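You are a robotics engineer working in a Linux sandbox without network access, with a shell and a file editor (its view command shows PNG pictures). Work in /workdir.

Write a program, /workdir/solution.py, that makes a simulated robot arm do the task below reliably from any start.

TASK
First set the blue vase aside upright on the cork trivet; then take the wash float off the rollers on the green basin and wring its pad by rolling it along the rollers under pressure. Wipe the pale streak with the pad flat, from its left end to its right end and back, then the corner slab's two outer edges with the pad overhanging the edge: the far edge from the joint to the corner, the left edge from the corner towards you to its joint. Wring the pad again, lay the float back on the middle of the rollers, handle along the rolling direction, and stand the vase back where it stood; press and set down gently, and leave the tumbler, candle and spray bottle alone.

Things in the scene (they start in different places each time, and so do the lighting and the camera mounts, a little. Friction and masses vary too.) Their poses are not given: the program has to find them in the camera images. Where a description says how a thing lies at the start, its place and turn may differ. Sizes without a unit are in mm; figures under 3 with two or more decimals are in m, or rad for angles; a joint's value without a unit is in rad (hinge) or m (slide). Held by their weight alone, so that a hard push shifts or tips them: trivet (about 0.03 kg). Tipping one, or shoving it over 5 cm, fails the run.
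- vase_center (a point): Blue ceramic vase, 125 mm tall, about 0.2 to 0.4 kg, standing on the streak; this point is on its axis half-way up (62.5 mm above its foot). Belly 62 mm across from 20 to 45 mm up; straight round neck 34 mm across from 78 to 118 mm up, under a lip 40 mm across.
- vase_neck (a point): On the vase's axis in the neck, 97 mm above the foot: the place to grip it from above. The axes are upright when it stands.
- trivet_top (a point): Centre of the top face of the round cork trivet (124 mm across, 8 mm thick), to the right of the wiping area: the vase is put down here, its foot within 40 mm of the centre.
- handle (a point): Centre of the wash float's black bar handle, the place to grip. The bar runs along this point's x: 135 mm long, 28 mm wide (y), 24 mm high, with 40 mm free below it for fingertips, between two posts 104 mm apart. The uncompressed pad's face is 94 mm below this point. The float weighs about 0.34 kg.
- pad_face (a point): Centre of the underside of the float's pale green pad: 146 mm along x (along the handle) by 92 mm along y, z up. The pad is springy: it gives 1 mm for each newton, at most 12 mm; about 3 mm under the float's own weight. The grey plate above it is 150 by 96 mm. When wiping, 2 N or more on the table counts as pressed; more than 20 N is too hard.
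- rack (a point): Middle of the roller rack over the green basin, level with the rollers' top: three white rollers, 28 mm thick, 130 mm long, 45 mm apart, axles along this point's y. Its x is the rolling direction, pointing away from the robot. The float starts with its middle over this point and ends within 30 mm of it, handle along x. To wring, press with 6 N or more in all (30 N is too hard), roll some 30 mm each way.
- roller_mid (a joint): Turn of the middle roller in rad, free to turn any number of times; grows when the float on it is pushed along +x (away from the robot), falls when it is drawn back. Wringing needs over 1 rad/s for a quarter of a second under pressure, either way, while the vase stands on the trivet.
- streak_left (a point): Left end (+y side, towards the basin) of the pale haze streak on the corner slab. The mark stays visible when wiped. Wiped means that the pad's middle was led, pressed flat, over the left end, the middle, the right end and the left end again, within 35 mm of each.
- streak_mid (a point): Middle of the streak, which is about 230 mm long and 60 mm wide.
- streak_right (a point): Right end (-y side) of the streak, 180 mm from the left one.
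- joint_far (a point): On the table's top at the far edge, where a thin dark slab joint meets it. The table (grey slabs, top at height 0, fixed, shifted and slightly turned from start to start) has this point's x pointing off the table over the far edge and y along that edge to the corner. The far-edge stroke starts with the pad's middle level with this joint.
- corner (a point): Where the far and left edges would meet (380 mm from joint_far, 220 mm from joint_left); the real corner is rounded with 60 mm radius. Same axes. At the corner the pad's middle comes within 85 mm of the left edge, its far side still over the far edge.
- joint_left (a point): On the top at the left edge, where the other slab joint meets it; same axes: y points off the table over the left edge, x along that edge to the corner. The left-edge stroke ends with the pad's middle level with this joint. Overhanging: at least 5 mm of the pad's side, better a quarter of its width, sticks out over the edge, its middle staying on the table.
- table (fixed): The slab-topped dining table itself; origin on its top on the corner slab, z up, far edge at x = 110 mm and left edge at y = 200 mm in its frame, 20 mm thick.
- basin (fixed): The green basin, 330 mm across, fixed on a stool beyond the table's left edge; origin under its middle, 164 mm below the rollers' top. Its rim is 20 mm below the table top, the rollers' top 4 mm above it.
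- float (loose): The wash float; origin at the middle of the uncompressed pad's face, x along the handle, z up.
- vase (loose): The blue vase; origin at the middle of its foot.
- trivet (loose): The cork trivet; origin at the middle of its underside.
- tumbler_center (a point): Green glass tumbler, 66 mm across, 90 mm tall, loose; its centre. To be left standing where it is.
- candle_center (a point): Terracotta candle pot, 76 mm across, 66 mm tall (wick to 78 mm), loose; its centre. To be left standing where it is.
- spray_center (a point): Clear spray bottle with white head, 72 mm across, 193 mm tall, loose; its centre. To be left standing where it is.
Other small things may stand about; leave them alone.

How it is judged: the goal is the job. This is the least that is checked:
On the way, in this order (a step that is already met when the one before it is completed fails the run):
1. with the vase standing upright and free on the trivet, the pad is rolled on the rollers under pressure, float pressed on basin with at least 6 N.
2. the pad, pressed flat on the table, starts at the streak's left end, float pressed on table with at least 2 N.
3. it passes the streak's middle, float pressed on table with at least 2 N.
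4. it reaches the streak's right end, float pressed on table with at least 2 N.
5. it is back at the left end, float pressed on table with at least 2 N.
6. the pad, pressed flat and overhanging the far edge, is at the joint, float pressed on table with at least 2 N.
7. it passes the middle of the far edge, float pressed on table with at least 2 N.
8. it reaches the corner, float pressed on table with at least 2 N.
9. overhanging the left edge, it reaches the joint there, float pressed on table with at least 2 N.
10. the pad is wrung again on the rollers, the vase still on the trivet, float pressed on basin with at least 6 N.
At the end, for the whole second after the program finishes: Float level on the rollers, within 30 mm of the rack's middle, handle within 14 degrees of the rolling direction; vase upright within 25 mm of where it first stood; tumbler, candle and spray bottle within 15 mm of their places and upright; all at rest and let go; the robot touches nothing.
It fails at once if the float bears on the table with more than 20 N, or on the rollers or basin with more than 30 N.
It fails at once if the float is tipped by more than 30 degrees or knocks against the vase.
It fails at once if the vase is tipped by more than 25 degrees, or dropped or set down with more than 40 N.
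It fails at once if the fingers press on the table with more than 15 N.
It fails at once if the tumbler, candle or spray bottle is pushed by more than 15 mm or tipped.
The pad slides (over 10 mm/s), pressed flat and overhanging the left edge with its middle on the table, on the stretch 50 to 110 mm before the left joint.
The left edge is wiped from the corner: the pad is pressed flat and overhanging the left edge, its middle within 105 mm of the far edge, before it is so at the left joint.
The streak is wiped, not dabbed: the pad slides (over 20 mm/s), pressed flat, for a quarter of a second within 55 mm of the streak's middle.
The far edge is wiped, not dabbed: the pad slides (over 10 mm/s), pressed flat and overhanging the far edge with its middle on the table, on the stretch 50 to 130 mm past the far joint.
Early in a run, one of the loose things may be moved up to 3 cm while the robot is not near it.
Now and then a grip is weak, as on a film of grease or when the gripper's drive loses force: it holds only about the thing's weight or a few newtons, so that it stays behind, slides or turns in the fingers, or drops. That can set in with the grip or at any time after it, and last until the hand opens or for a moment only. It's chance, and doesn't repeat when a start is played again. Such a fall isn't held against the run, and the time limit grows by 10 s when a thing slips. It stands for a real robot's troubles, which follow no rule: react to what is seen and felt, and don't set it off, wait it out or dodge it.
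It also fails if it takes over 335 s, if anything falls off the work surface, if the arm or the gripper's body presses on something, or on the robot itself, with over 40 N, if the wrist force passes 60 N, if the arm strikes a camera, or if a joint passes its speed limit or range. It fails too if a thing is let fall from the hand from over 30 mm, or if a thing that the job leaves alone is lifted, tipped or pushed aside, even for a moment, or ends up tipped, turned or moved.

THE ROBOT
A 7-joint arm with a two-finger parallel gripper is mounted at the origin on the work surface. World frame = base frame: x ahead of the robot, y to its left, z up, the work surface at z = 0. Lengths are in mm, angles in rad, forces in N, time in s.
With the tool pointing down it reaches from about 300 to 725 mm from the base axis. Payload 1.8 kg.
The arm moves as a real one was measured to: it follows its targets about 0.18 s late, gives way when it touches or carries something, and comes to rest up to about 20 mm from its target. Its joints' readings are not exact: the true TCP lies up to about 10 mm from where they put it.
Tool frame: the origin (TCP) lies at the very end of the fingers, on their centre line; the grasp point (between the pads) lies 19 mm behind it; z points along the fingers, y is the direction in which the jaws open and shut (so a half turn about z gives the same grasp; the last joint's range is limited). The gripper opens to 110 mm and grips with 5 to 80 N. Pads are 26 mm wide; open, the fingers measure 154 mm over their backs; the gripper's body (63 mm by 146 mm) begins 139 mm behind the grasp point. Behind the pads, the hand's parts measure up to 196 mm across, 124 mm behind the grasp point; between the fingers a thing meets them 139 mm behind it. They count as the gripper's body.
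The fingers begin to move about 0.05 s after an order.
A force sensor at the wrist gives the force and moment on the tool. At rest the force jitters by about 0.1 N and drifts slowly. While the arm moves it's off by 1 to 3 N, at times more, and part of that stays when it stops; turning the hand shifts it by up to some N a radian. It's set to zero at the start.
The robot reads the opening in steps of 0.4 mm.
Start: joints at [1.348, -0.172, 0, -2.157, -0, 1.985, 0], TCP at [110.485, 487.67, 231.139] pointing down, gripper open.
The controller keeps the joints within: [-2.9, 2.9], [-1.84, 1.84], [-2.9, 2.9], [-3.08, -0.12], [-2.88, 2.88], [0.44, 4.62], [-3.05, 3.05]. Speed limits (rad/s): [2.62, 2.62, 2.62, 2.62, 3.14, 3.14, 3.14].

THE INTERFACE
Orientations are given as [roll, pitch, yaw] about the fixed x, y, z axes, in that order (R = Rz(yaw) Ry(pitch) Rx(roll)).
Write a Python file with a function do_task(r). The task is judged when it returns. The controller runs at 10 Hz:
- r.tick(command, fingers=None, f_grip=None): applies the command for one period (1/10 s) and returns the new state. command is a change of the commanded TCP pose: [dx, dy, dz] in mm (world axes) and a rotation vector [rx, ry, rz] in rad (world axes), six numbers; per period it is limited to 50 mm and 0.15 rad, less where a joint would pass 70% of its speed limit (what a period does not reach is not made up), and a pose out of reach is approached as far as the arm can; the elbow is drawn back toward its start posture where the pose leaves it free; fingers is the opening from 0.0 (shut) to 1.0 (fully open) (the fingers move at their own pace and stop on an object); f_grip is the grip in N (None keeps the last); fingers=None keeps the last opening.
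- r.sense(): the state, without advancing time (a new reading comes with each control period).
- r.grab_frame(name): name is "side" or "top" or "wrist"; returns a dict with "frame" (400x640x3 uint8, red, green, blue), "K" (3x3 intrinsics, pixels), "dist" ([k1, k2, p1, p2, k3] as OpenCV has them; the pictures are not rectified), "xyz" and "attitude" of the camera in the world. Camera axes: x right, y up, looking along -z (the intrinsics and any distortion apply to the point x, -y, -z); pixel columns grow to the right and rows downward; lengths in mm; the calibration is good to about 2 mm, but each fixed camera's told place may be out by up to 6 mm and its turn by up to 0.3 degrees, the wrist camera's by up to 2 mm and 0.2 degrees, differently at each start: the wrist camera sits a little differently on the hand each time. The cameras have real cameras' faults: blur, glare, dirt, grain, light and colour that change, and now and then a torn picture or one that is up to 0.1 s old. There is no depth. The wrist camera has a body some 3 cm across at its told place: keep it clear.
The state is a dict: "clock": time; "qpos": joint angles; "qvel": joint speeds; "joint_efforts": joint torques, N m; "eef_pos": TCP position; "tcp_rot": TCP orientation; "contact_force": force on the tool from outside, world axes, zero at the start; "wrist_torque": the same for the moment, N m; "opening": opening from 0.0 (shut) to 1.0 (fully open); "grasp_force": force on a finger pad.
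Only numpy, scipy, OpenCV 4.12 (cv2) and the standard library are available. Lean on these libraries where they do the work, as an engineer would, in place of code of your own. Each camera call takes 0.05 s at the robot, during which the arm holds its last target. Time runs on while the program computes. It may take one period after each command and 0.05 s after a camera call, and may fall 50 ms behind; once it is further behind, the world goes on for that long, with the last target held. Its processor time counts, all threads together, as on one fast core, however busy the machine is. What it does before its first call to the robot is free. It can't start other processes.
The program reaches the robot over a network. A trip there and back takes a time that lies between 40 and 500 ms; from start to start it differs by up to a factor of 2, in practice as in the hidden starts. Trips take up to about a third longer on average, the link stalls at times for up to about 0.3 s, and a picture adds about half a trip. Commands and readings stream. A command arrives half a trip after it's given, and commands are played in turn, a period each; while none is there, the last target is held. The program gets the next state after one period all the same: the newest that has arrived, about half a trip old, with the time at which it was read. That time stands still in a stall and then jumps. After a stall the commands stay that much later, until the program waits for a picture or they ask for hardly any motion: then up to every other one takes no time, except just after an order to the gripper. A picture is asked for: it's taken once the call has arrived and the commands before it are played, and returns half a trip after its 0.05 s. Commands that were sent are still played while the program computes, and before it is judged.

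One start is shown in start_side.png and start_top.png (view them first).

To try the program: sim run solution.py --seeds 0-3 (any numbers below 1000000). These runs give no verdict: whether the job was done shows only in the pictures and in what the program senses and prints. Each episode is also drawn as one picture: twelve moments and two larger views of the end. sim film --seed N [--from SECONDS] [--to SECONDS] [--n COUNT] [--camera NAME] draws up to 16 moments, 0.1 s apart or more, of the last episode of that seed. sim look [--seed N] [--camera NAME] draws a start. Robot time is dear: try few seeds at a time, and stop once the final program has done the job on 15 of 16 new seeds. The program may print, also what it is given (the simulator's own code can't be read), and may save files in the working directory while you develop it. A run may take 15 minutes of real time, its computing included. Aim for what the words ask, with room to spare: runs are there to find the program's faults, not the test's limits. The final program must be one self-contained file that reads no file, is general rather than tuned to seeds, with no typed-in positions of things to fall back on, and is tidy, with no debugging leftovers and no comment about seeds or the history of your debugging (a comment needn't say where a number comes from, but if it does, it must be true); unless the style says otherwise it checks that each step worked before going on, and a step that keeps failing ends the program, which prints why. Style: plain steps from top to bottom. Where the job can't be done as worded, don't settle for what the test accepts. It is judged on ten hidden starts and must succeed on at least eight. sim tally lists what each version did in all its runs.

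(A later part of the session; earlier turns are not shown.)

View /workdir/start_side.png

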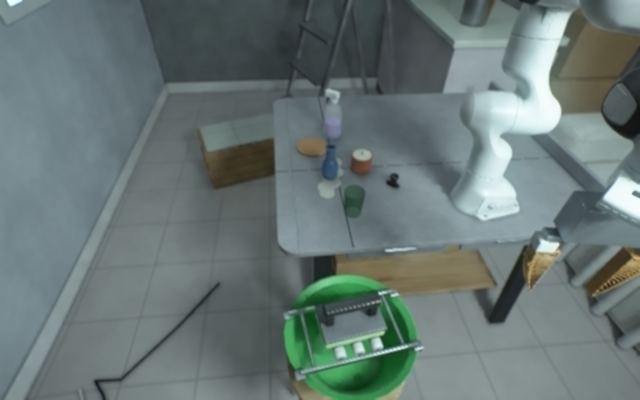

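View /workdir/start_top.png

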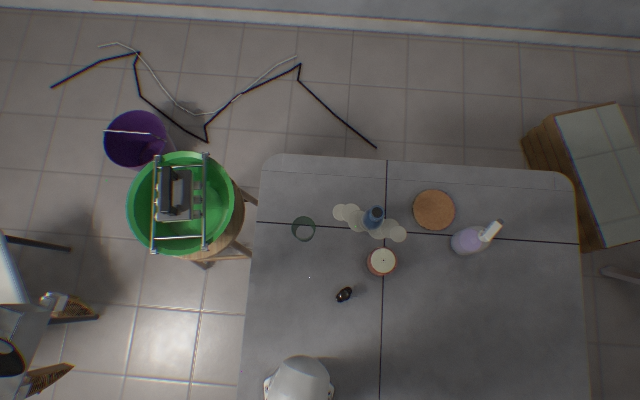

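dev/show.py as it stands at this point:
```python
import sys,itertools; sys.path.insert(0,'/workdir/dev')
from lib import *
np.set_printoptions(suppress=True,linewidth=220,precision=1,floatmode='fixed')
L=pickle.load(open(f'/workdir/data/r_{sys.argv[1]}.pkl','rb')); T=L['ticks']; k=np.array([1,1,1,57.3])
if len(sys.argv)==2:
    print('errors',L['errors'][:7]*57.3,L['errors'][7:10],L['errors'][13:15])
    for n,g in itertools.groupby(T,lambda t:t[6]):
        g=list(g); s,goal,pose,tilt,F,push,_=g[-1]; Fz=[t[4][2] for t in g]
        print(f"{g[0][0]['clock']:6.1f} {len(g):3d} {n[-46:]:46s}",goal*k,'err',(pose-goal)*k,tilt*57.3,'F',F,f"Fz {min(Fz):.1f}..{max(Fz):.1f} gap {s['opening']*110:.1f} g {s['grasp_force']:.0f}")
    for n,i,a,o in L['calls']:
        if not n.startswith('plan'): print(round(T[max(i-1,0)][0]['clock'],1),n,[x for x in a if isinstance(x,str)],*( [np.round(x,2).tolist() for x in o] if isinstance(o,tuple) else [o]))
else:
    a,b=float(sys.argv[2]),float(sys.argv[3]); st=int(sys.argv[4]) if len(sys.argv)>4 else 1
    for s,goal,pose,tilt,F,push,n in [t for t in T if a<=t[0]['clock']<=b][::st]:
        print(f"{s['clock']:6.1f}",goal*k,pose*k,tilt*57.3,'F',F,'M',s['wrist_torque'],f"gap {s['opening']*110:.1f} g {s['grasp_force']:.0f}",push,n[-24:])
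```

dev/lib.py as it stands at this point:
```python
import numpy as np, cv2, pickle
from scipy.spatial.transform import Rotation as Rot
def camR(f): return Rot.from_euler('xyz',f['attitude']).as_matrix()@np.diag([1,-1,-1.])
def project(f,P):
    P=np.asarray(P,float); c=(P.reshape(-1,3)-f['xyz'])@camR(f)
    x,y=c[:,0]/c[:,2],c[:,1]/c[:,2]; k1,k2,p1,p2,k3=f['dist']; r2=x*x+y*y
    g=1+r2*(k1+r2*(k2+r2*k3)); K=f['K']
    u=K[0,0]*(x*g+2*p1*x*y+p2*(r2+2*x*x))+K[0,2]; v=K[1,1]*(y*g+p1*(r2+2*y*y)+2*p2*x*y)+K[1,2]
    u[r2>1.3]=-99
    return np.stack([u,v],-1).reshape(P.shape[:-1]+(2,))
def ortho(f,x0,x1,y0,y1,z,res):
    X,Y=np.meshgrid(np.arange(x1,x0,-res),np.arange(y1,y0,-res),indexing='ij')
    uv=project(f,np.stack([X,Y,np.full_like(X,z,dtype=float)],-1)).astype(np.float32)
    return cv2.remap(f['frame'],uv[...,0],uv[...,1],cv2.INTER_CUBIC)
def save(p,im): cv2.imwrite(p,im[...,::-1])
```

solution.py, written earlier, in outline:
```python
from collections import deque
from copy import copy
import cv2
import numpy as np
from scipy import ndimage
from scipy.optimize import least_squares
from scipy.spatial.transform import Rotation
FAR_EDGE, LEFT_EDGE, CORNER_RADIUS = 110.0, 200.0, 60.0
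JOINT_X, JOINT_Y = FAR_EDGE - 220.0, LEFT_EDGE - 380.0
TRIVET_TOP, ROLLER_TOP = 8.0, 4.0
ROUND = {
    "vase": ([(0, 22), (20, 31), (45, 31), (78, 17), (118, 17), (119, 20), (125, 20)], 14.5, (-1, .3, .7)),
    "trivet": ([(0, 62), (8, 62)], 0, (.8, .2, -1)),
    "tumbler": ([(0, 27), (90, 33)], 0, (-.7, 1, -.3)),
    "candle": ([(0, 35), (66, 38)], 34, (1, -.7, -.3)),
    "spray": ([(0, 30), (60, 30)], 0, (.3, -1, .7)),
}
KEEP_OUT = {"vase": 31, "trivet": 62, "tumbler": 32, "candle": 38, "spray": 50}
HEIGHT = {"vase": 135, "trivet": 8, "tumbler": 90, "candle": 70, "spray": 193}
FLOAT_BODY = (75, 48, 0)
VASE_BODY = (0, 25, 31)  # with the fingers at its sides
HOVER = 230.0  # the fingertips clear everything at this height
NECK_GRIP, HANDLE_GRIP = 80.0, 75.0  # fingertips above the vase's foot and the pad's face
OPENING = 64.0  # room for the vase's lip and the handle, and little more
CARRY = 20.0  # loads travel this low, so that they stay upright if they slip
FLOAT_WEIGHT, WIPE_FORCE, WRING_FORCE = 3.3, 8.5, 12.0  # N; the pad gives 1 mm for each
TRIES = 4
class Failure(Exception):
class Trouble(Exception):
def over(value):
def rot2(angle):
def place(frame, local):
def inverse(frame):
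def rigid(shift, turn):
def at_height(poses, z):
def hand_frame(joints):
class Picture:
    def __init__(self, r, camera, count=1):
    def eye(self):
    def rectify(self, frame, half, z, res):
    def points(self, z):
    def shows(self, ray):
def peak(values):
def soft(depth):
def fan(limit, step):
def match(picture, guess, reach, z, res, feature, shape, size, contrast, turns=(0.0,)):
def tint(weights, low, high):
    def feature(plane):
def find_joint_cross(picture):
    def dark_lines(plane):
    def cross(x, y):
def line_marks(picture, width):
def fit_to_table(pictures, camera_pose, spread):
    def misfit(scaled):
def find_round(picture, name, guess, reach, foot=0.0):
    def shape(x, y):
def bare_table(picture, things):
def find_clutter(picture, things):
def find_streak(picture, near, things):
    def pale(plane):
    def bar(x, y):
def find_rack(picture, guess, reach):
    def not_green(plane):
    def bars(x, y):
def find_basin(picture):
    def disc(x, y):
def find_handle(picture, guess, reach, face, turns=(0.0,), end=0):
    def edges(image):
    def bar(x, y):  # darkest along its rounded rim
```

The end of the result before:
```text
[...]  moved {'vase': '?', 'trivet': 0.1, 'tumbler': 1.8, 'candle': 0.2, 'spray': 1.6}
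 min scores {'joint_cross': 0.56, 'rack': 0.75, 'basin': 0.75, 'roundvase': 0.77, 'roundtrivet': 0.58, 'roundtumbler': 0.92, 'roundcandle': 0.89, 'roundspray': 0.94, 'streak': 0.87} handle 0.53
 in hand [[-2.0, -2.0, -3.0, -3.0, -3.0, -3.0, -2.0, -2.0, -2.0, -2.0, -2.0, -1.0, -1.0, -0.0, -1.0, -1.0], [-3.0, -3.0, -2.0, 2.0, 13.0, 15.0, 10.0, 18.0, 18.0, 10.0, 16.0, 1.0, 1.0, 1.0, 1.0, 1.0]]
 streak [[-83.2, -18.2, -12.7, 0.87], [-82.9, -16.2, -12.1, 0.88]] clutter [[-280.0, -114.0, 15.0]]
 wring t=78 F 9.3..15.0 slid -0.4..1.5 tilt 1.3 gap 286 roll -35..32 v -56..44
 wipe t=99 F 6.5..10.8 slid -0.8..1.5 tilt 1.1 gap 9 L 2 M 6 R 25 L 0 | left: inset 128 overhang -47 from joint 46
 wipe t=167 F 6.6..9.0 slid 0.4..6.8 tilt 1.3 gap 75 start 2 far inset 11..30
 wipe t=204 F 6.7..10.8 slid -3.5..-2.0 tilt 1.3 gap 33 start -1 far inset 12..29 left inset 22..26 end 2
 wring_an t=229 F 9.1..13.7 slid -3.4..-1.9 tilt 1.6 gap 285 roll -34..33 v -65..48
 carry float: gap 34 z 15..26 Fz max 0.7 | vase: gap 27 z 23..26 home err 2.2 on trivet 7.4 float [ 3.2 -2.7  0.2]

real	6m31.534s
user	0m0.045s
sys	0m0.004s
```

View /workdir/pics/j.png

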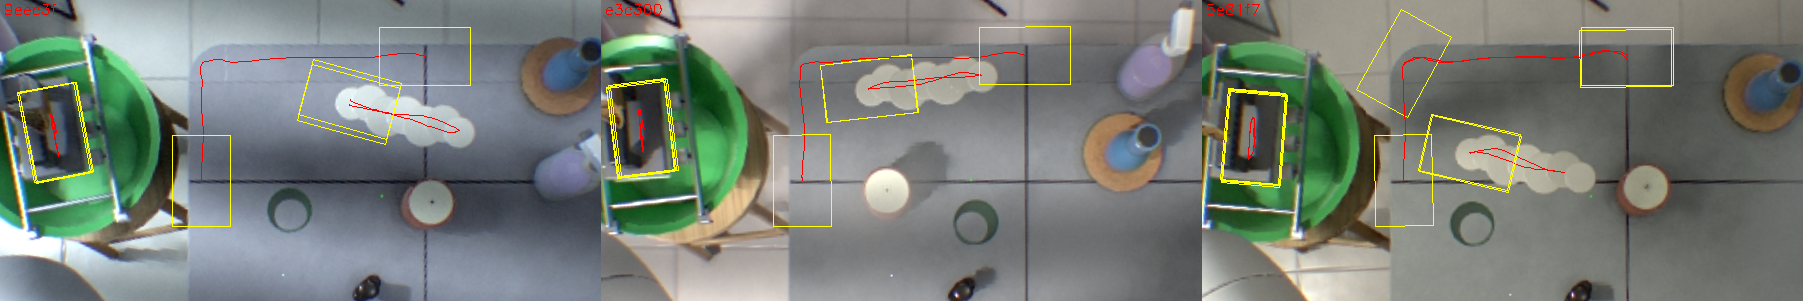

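```bash
cd /workdir; python3 dev/show.py 2e238c | grep find_round | head; python3 dev/show.py 5e81f7 | grep -E "set_fingers|lift/settle|handle_in|grasp/settle" | cut -c1-170; python3 dev/show.py 5e81f7 166 180 5 | cut -c1-140
cat > dev/t12.py <<'E'
import sys; sys.path.insert(0,'/workdir/dev'); sys.path.insert(0,'/workdir')
from lib import pickle,save
from solution import *
class Fake:
    def __init__(s,f): s.f=f
    def grab_frame(s,n): return s.f
L=pickle.load(open('/workdir/data/r_2e238c.pkl','rb')); c,g,pd,i,n=[p for p in L['pics'] if p[0]=='top'][1]
pic=Picture(Fake(g[0]),c); pic.pose=pd['pose']; im=pic.rectify([-70,-170,np.pi],(220,400),0,2/3); a=np.uint8(np.clip(np.exp(im)-10,0,255))
L=pickle.load(open('/workdir/data/r_5e81f7.pkl','rb')); e=L['errors']; ims=[]
for c,g,pd,i,n in [p for p in L['pics'] if 'in_hand' in p[4]][2:13]:
    pic=Picture(Fake(g[0]),c); pic.pose=np.diag([1,-1,-1,1])@pd['mount']@rigid(e[7:10],e[10:13])
    ims.append(np.uint8(np.clip((pic.rectify([0,0,np.pi],(90,20),26,1/3)-2.6)*85,0,255)))
b=np.hstack(ims); W=max(a.shape[1],b.shape[1]); pad=lambda x:np.pad(x,((0,0),(0,W-x.shape[1]),(0,0)))
save('/workdir/pics/a.png',np.vstack([pad(a),pad(b)]))
E
python3 dev/t12.py
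```

View /workdir/pics/a.png

```text
16.8 find_round ['vase'] [-73.16, -178.1] 0.8399999737739563
16.8 find_round ['trivet'] [-132.17, -304.51] 0.9800000190734863
16.8 find_round ['tumbler'] [-209.44, 30.51] 0.8700000047683716
16.8 find_round ['candle'] [-26.83, 229.0] 0.27000001072883606
19.4 find_round ['vase'] [-73.21, -178.11] 0.8399999737739563
19.4 find_round ['trivet'] [-132.24, -304.53] 0.9800000190734863
19.4 find_round ['tumbler'] [-209.46, 30.54] 0.8700000047683716
19.4 find_round ['candle'] [-26.77, 229.0] 0.27000001072883606
22.0 find_round ['vase'] [-73.23, -178.12] 0.8399999737739563
22.0 find_round ['trivet'] [-132.2, -304.52] 0.9800000190734863
  26.1   6 set_vase_aside/move_vase/grasp/settle          [-79.6   1.3 145.0   3.0] err [-1.5 -3.0  0.4 -0.1] [-0.9  0.2] F [-0.3 -0.8 -0.2] Fz -0.6..-0.2 gap 64.1 g 0
  28.3   6 set_vase_aside/move_vase/grasp/settle          [-79.6   1.3  80.0   3.0] err [-0.8 -0.3  0.8 -0.0] [0.1 0.2] F [-0.4 -1.0 -0.2] Fz -0.5..-0.2 gap 64.1 g 0
  28.9   8 set_vase_aside/move_vase/grasp/set_fingers     [-79.6   1.3  80.0   3.0] err [-0.3 -0.0  0.9  0.0] [0.1 0.1] F [-0.1  0.2  0.7] Fz 0.1..0.7 gap 33.6 g 29
  30.8  21 set_vase_aside/move_vase/lift/settle           [-79.6   1.3 103.0   3.0] err [-0.0  0.0  0.0  0.0] [ 0.0 -0.2] F [-0.0  0.1 -2.6] Fz -3.0..-1.0 gap 33.6 g 29
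  44.6  11 set_vase_aside/move_vase/release/set_fingers   [  30.3 -393.7   85.1    2.5] err [ 3.9 -3.2  5.9  0.0] [-0.3 -0.4] F [0.0 0.0 2.9] Fz 2.9..6.5 gap 64.1 g 0
  65.0  20 wring/rub/take_float/grasp/settle              [-38.6 418.3 140.7  -5.1] err [-0.5 -0.6 -1.0 -0.0] [0.0 0.1] F [-0.0 -0.0  2.7] Fz 2.3..2.8 gap 64.1 g 0
  68.6   7 wring/rub/take_float/grasp/settle              [-38.6 418.3  75.7  -5.1] err [1.2 1.2 0.8 0.0] [-0.0  0.1] F [-0.1  0.0  2.6] Fz 2.5..2.7 gap 64.1 g 0
  69.2   8 wring/rub/take_float/grasp/set_fingers         [-38.6 418.3  75.7  -5.1] err [ 1.1  0.9 -0.5  0.0] [-0.0  0.1] F [0.0 0.1 0.3] Fz -0.0..0.3 gap 25.6 g 60
  71.8  21 wring/rub/take_float/lift/settle               [-38.6 418.3  98.0  -5.1] err [-1.5 -1.4  1.0 -0.0] [ 0.1 -0.2] F [ 0.1  0.0 -3.6] Fz -3.8..-2.2 gap 25.6 g 60
 120.7   9 wipe/rub/abandon/release/set_fingers           [ -65.5   73.4   68.2 -102.6] err [1.6 0.9 5.3 0.2] [ 0.1 -0.4] F [0.1 0.3 3.2] Fz 3.0..3.5 gap 64.1 g 0
 127.7  12 wipe/rub/take_float/grasp/settle               [ -65.4   74.4  136.7 -102.8] err [2.4 2.6 2.5 0.2] [0.1 0.3] F [-0.0  0.3  3.6] Fz 3.2..3.7 gap 64.1 g 0
 130.5  15 wipe/rub/take_float/grasp/settle               [ -65.4   74.4   71.7 -102.8] err [-2.8 -0.9  0.9 -0.0] [ 0.1 -0.2] F [0.0 0.2 3.5] Fz 3.2..3.5 gap 64.1 g 0
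 132.0   8 wipe/rub/take_float/grasp/set_fingers          [ -65.4   74.4   71.7 -102.8] err [ 0.5 -0.4 -0.5 -0.0] [ 0.1 -0.1] F [-1.1 -0.0  0.2] Fz -0.0..0.2 gap 25.6 g 6
 134.7  21 wipe/rub/take_float/lift/settle                [ -65.4   74.4   98.0 -102.8] err [0.5 0.4 0.6 0.0] [0.1 0.1] F [ 0.1 -0.0 -3.4] Fz -3.7..-3.1 gap 25.6 g 60
 144.0  10 wipe/rub/abandon/release/set_fingers           [ -64.9   74.7   68.5 -102.8] err [0.7 0.6 3.9 0.1] [ 0.1 -0.4] F [0.1 0.1 3.5] Fz 2.8..3.5 gap 64.1 g 0
 150.8  10 wipe/rub/take_float/grasp/settle               [ -63.7   75.3  136.7 -102.8] err [1.2 3.2 2.7 0.0] [0.0 0.6] F [0.1 0.3 3.3] Fz 3.0..3.3 gap 64.1 g 0
 153.5  15 wipe/rub/take_float/grasp/settle               [ -63.7   75.3   71.7 -102.8] err [-2.8 -1.2  1.3 -0.1] [ 0.1 -0.2] F [0.0 0.2 3.4] Fz 3.3..3.6 gap 64.1 g 0
 155.0  10 wipe/rub/take_float/grasp/set_fingers          [ -63.7   75.3   71.7 -102.8] err [ 0.6 -0.5 -0.7 -0.0] [ 0.0 -0.1] F [-0.9 -0.1  0.4] Fz 0.0..0.5 gap 24.9 g 53
 157.8  21 wipe/rub/take_float/lift/settle                [ -63.7   75.3   98.0 -102.8] err [0.2 0.7 0.6 0.1] [0.0 0.1] F [ 0.1 -0.0 -3.4] Fz -3.7..-2.9 gap 24.9 g 53
 179.0  11 wipe/rub/abandon/release/set_fingers           [ 78.5 172.0  58.6  -7.5] err [ -1.6 -13.0  -3.3   1.8] [-0.9  0.3] F [ 0.8 -0.4  3.4] Fz 3.4..6.6 gap 64.1 g 0
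 187.6   6 wipe/rub/take_float/grasp/settle               [ 63.7 166.8 136.7  -4.9] err [-4.9 -0.3  2.3 -1.6] [0.6 0.5] F [ 0.9 -0.2  3.2] Fz 3.0..3.2 gap 64.1 g 0
 189.8   6 wipe/rub/take_float/grasp/settle               [ 63.7 166.8  71.7  -4.9] err [-0.4  2.5  2.8 -0.1] [0.6 0.3] F [ 0.9 -0.2  3.3] Fz 3.1..3.3 gap 64.1 g 0
 190.4   8 wipe/rub/take_float/grasp/set_fingers          [ 63.7 166.8  71.7  -4.9] err [0.1 1.4 2.3 0.2] [0.3 0.1] F [-0.1  0.0  0.5] Fz 0.2..0.5 gap 24.5 g 60
 192.9  23 wipe/rub/take_float/lift/settle                [ 63.7 166.8  98.0  -4.9] err [-1.8 -1.0  0.4  0.3] [-0.0 -0.0] F [-0.1 -0.0 -3.3] Fz -3.4..-1.3 gap 24.5 g 60
 239.0  10 ing_and_lay_down/wring/rub/release/set_fingers [-40.9 418.6  65.4  -4.7] err [ 1.7 -2.8  5.1  0.3] [-0.4  0.4] F [0.1 0.0 3.6] Fz 3.6..12.4 gap 64.1 g 0
 251.3   7 move_vase/grasp/settle                         [  22.9 -391.0  153.0    3.7] err [-1.8  1.1 -0.6 -0.1] [0.6 1.0] F [ 0.2 -0.1  3.4] Fz 3.1..3.5 gap 64.1 g 0
 253.6  18 move_vase/grasp/settle                         [  22.9 -391.0   88.0    3.7] err [-0.3  0.2 -0.0  0.0] [-0.1 -0.1] F [ 0.3 -0.0  3.5] Fz 3.5..3.8 gap 64.1 g 0
 255.4   8 move_vase/grasp/set_fingers                    [  22.9 -391.0   88.0    3.7] err [ 1.0 -0.6 -0.7  0.0] [-0.1 -0.1] F [ 0.2  0.1 -0.4] Fz -0.4..0.0 gap 31.5 g 2
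 257.1  21 move_vase/lift/settle                          [  22.9 -391.0  103.0    3.7] err [0.2 0.0 0.6 0.0] [0.0 0.0] F [ 0.2  0.2 -3.0] Fz -3.2..-2.0 gap 31.5 g 30
 271.5  10 move_vase/release/set_fingers                  [-79.6   1.3  75.7   4.3] err [-0.1  0.9  3.9  0.0] [ 0.2 -0.2] F [-0.0 -0.1  2.8] Fz 2.7..7.6 gap 64.1 g 0
70.0 handle_in_hand [] [-2.5 -2.5]
87.3 handle_in_hand [] [-2.5 -2.5]
90.1 handle_in_hand [] [-2.8 -2.5]
110.8 handle_in_hand [] [-2.8  2.1]
113.7 handle_in_hand [] [-2.6 13.5]
113.7 handle_in_hand [] [-2.8 14.6]
132.7 handle_in_hand [] [-2.1  9.9]
136.7 handle_in_hand [] [-2.1 18.0]
136.7 handle_in_hand [] [-2.1 18.0]
155.9 handle_in_hand [] [-2.2  9.5]
159.7 handle_in_hand [] [-2.3 16.4]
191.1 handle_in_hand [] [-0.9  0.9]
195.1 handle_in_hand [] [-0.9  1.2]
219.2 handle_in_hand [] [-0.4  1.2]
221.7 handle_in_hand [] [-1.3  0.8]
238.0 handle_in_hand [] [-1.0  0.7]
 166.1 [  88.0 -180.0   67.4  -90.0] [  87.6 -177.8   83.4  -90.1] [1.0 0.8] F [-0.1  0.2  0.0] M [-0.1 -0.1 -0.0] gap 24.9 g 53 8.5 wipe/ru
 166.5 [  88.0 -180.0   57.1  -90.0] [  83.9 -176.0   75.1  -90.1] [1.2 1.3] F [-0.0  0.4  0.6] M [ 0.0 -0.1 -0.0] gap 24.9 g 53 8.5 wipe/ru
 167.1 [  88.0 -180.0   50.0  -90.0] [  85.2 -176.9   70.4  -89.8] [0.8 0.8] F [-1.3  0.9  3.9] M [ 0.3  0.4 -0.0] gap 24.9 g 53 8.5 wipe/ru
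 167.6 [  88.0 -180.0   47.2  -90.0] [  86.7 -178.3   67.0  -89.5] [0.4 0.2] F [-2.2  1.4  7.1] M [ 0.5  0.8 -0.0] gap 24.9 g 53 8.5 wipe/ru
 168.0 [  88.0 -174.0   47.3  -90.0] [  87.4 -179.1   65.4  -89.4] [ 0.1 -0.0] F [-2.7  2.0  8.8] M [ 0.6  0.9 -0.0] gap 24.9 g 53 8.5 wipe/
 168.6 [  88.0 -150.1   47.7  -90.0] [  87.6 -179.4   64.5  -89.1] [-0.1 -0.1] F [-2.9  1.2  8.9] M [ 0.2  1.0 -0.1] gap 24.9 g 53 8.5 wipe/
 169.1 [  88.0 -125.2   47.9  -90.0] [  93.6 -170.0   63.0  -89.5] [-0.9 -0.7] F [-2.1 -2.2  8.5] M [-0.9  0.4 -0.0] gap 24.9 g 53 8.5 wipe/
 169.6 [  88.0 -100.3   47.6  -90.0] [  98.8 -144.8   61.4  -89.9] [-0.8 -0.9] F [-0.4 -2.7  8.2] M [-0.9  0.1 -0.0] gap 24.9 g 53 8.5 wipe/
 170.1 [ 88.0 -75.4  47.1 -90.0] [  95.0 -119.3   61.7  -90.0] [-0.5 -0.8] F [ 0.3 -2.7  8.0] M [-0.9 -0.2 -0.0] gap 24.9 g 53 8.5 wipe/rub/
 170.6 [ 88.0 -50.4  46.6 -90.0] [ 89.4 -95.6  61.4 -90.0] [-0.2 -0.4] F [ 0.6 -2.7  7.9] M [-0.9 -0.2 -0.0] gap 24.9 g 53 8.5 wipe/rub/foll
 171.1 [ 88.0 -25.5  45.8 -90.0] [ 87.0 -69.4  60.9 -90.0] [-0.0 -0.1] F [ 0.2 -2.7  8.3] M [-1.0 -0.1 -0.0] gap 24.9 g 53 8.5 wipe/rub/foll
 171.6 [ 88.0  -0.6  45.8 -90.0] [ 87.7 -45.5  60.4 -90.1] [0.1 0.0] F [-0.2 -2.8  8.5] M [-1.0 -0.0 -0.0] gap 24.5 g 60 8.5 wipe/rub/follow
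 172.1 [ 88.0  24.3  45.8 -90.0] [ 88.7 -19.3  60.4 -90.1] [0.1 0.0] F [-0.4 -3.1  8.5] M [-1.0 -0.1 -0.0] gap 24.5 g 60 8.5 wipe/rub/follow
 172.6 [ 88.0  49.2  45.9 -90.0] [ 88.6   6.1  60.4 -90.0] [-0.0  0.0] F [ 0.0 -2.9  8.6] M [-1.0 -0.1 -0.0] gap 24.5 g 60 8.5 wipe/rub/foll
 173.1 [ 88.0  74.1  45.8 -90.0] [ 87.7  30.3  60.4 -90.0] [-0.1  0.0] F [-0.1 -3.0  8.3] M [-1.0 -0.1 -0.0] gap 24.5 g 60 8.5 wipe/rub/foll
 173.6 [ 88.0  99.1  45.6 -90.0] [ 85.8  55.4  60.4 -90.0] [-0.1  0.0] F [ 0.2 -2.9  8.3] M [-1.0 -0.2 -0.0] gap 24.5 g 60 8.5 wipe/rub/foll
 174.1 [ 88.0 124.0  45.6 -90.0] [ 83.8  72.9  60.4 -90.0] [-0.2  0.0] F [ 0.3 -2.9  8.5] M [-1.0 -0.2 -0.0] gap 24.5 g 60 8.5 wipe/rub/foll
 174.6 [ 87.6 143.0  45.5 -85.4] [ 80.7 100.5  61.2 -90.0] [-0.1 -0.1] F [ 0.3 -2.8  8.2] M [-0.9 -0.1 -0.0] gap 24.5 g 60 8.5 wipe/rub/foll
 175.0 [ 86.0 151.4  43.8 -72.4] [ 81.1 127.1  61.5 -89.8] [ 0.0 -0.4] F [-0.3 -2.0  6.9] M [-0.7  0.2 -0.0] gap 24.5 g 60 8.5 wipe/rub/foll
 175.5 [ 82.7 159.3  42.8 -59.4] [ 86.2 144.0  60.9 -81.2] [ 0.3 -0.7] F [-0.6 -1.3  7.9] M [-0.4  0.4 -0.1] gap 24.5 g 60 8.5 wipe/rub/foll
 176.1 [ 77.4 166.1  42.8 -46.4] [ 88.6 155.0  60.4 -67.2] [ 0.4 -0.7] F [-0.3 -1.1  8.7] M [-0.5  0.3 -0.1] gap 24.5 g 60 8.5 wipe/rub/foll
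 176.6 [ 70.8 171.5  42.8 -33.5] [ 86.2 163.8  60.3 -54.5] [ 0.5 -0.6] F [ 0.6 -1.3  8.5] M [-0.4  0.0 -0.1] gap 24.5 g 60 8.5 wipe/rub/foll
 177.1 [ 63.2 175.3  43.0 -20.5] [ 82.3 171.2  60.1 -41.0] [ 0.5 -0.2] F [ 0.8 -1.6  8.8] M [-0.4 -0.1 -0.1] gap 24.5 g 60 8.5 wipe/rub/foll
 177.6 [ 54.9 177.4  43.5  -7.5] [ 78.5 176.7  59.2 -29.0] [0.4 0.0] F [ 0.9 -1.1  9.0] M [-0.3 -0.2 -0.1] gap 24.5 g 60 8.5 wipe/rub/follow
 178.1 [ 60.6 176.1  55.2  -7.5] [ 68.4 179.5  59.9 -16.5] [0.2 0.4] F [ 2.8 -0.3  9.5] M [-0.0 -0.8 -0.1] gap 24.5 g 60 None wipe/rub/aband
 178.6 [ 77.5 172.2  55.2  -7.5] [ 58.7 177.9  63.1  -7.3] [0.0 0.7] F [2.0 0.5 6.1] M [ 0.2 -0.5 -0.1] gap 24.5 g 60 None wipe/rub/abandon/
 179.1 [ 78.5 172.0  58.6  -7.5] [ 59.1 174.1  62.5  -4.2] [-0.1  0.7] F [0.4 1.3 6.2] M [ 0.7  0.1 -0.0] gap 24.5 g 60 None ndon/release/se
 179.6 [ 78.5 172.0  58.6  -7.5] [ 66.6 165.3  61.6  -4.9] [-0.5  0.4] F [0.2 1.3 5.3] M [ 0.0  0.0 -0.0] gap 54.3 g 0 None ndon/release/set
```

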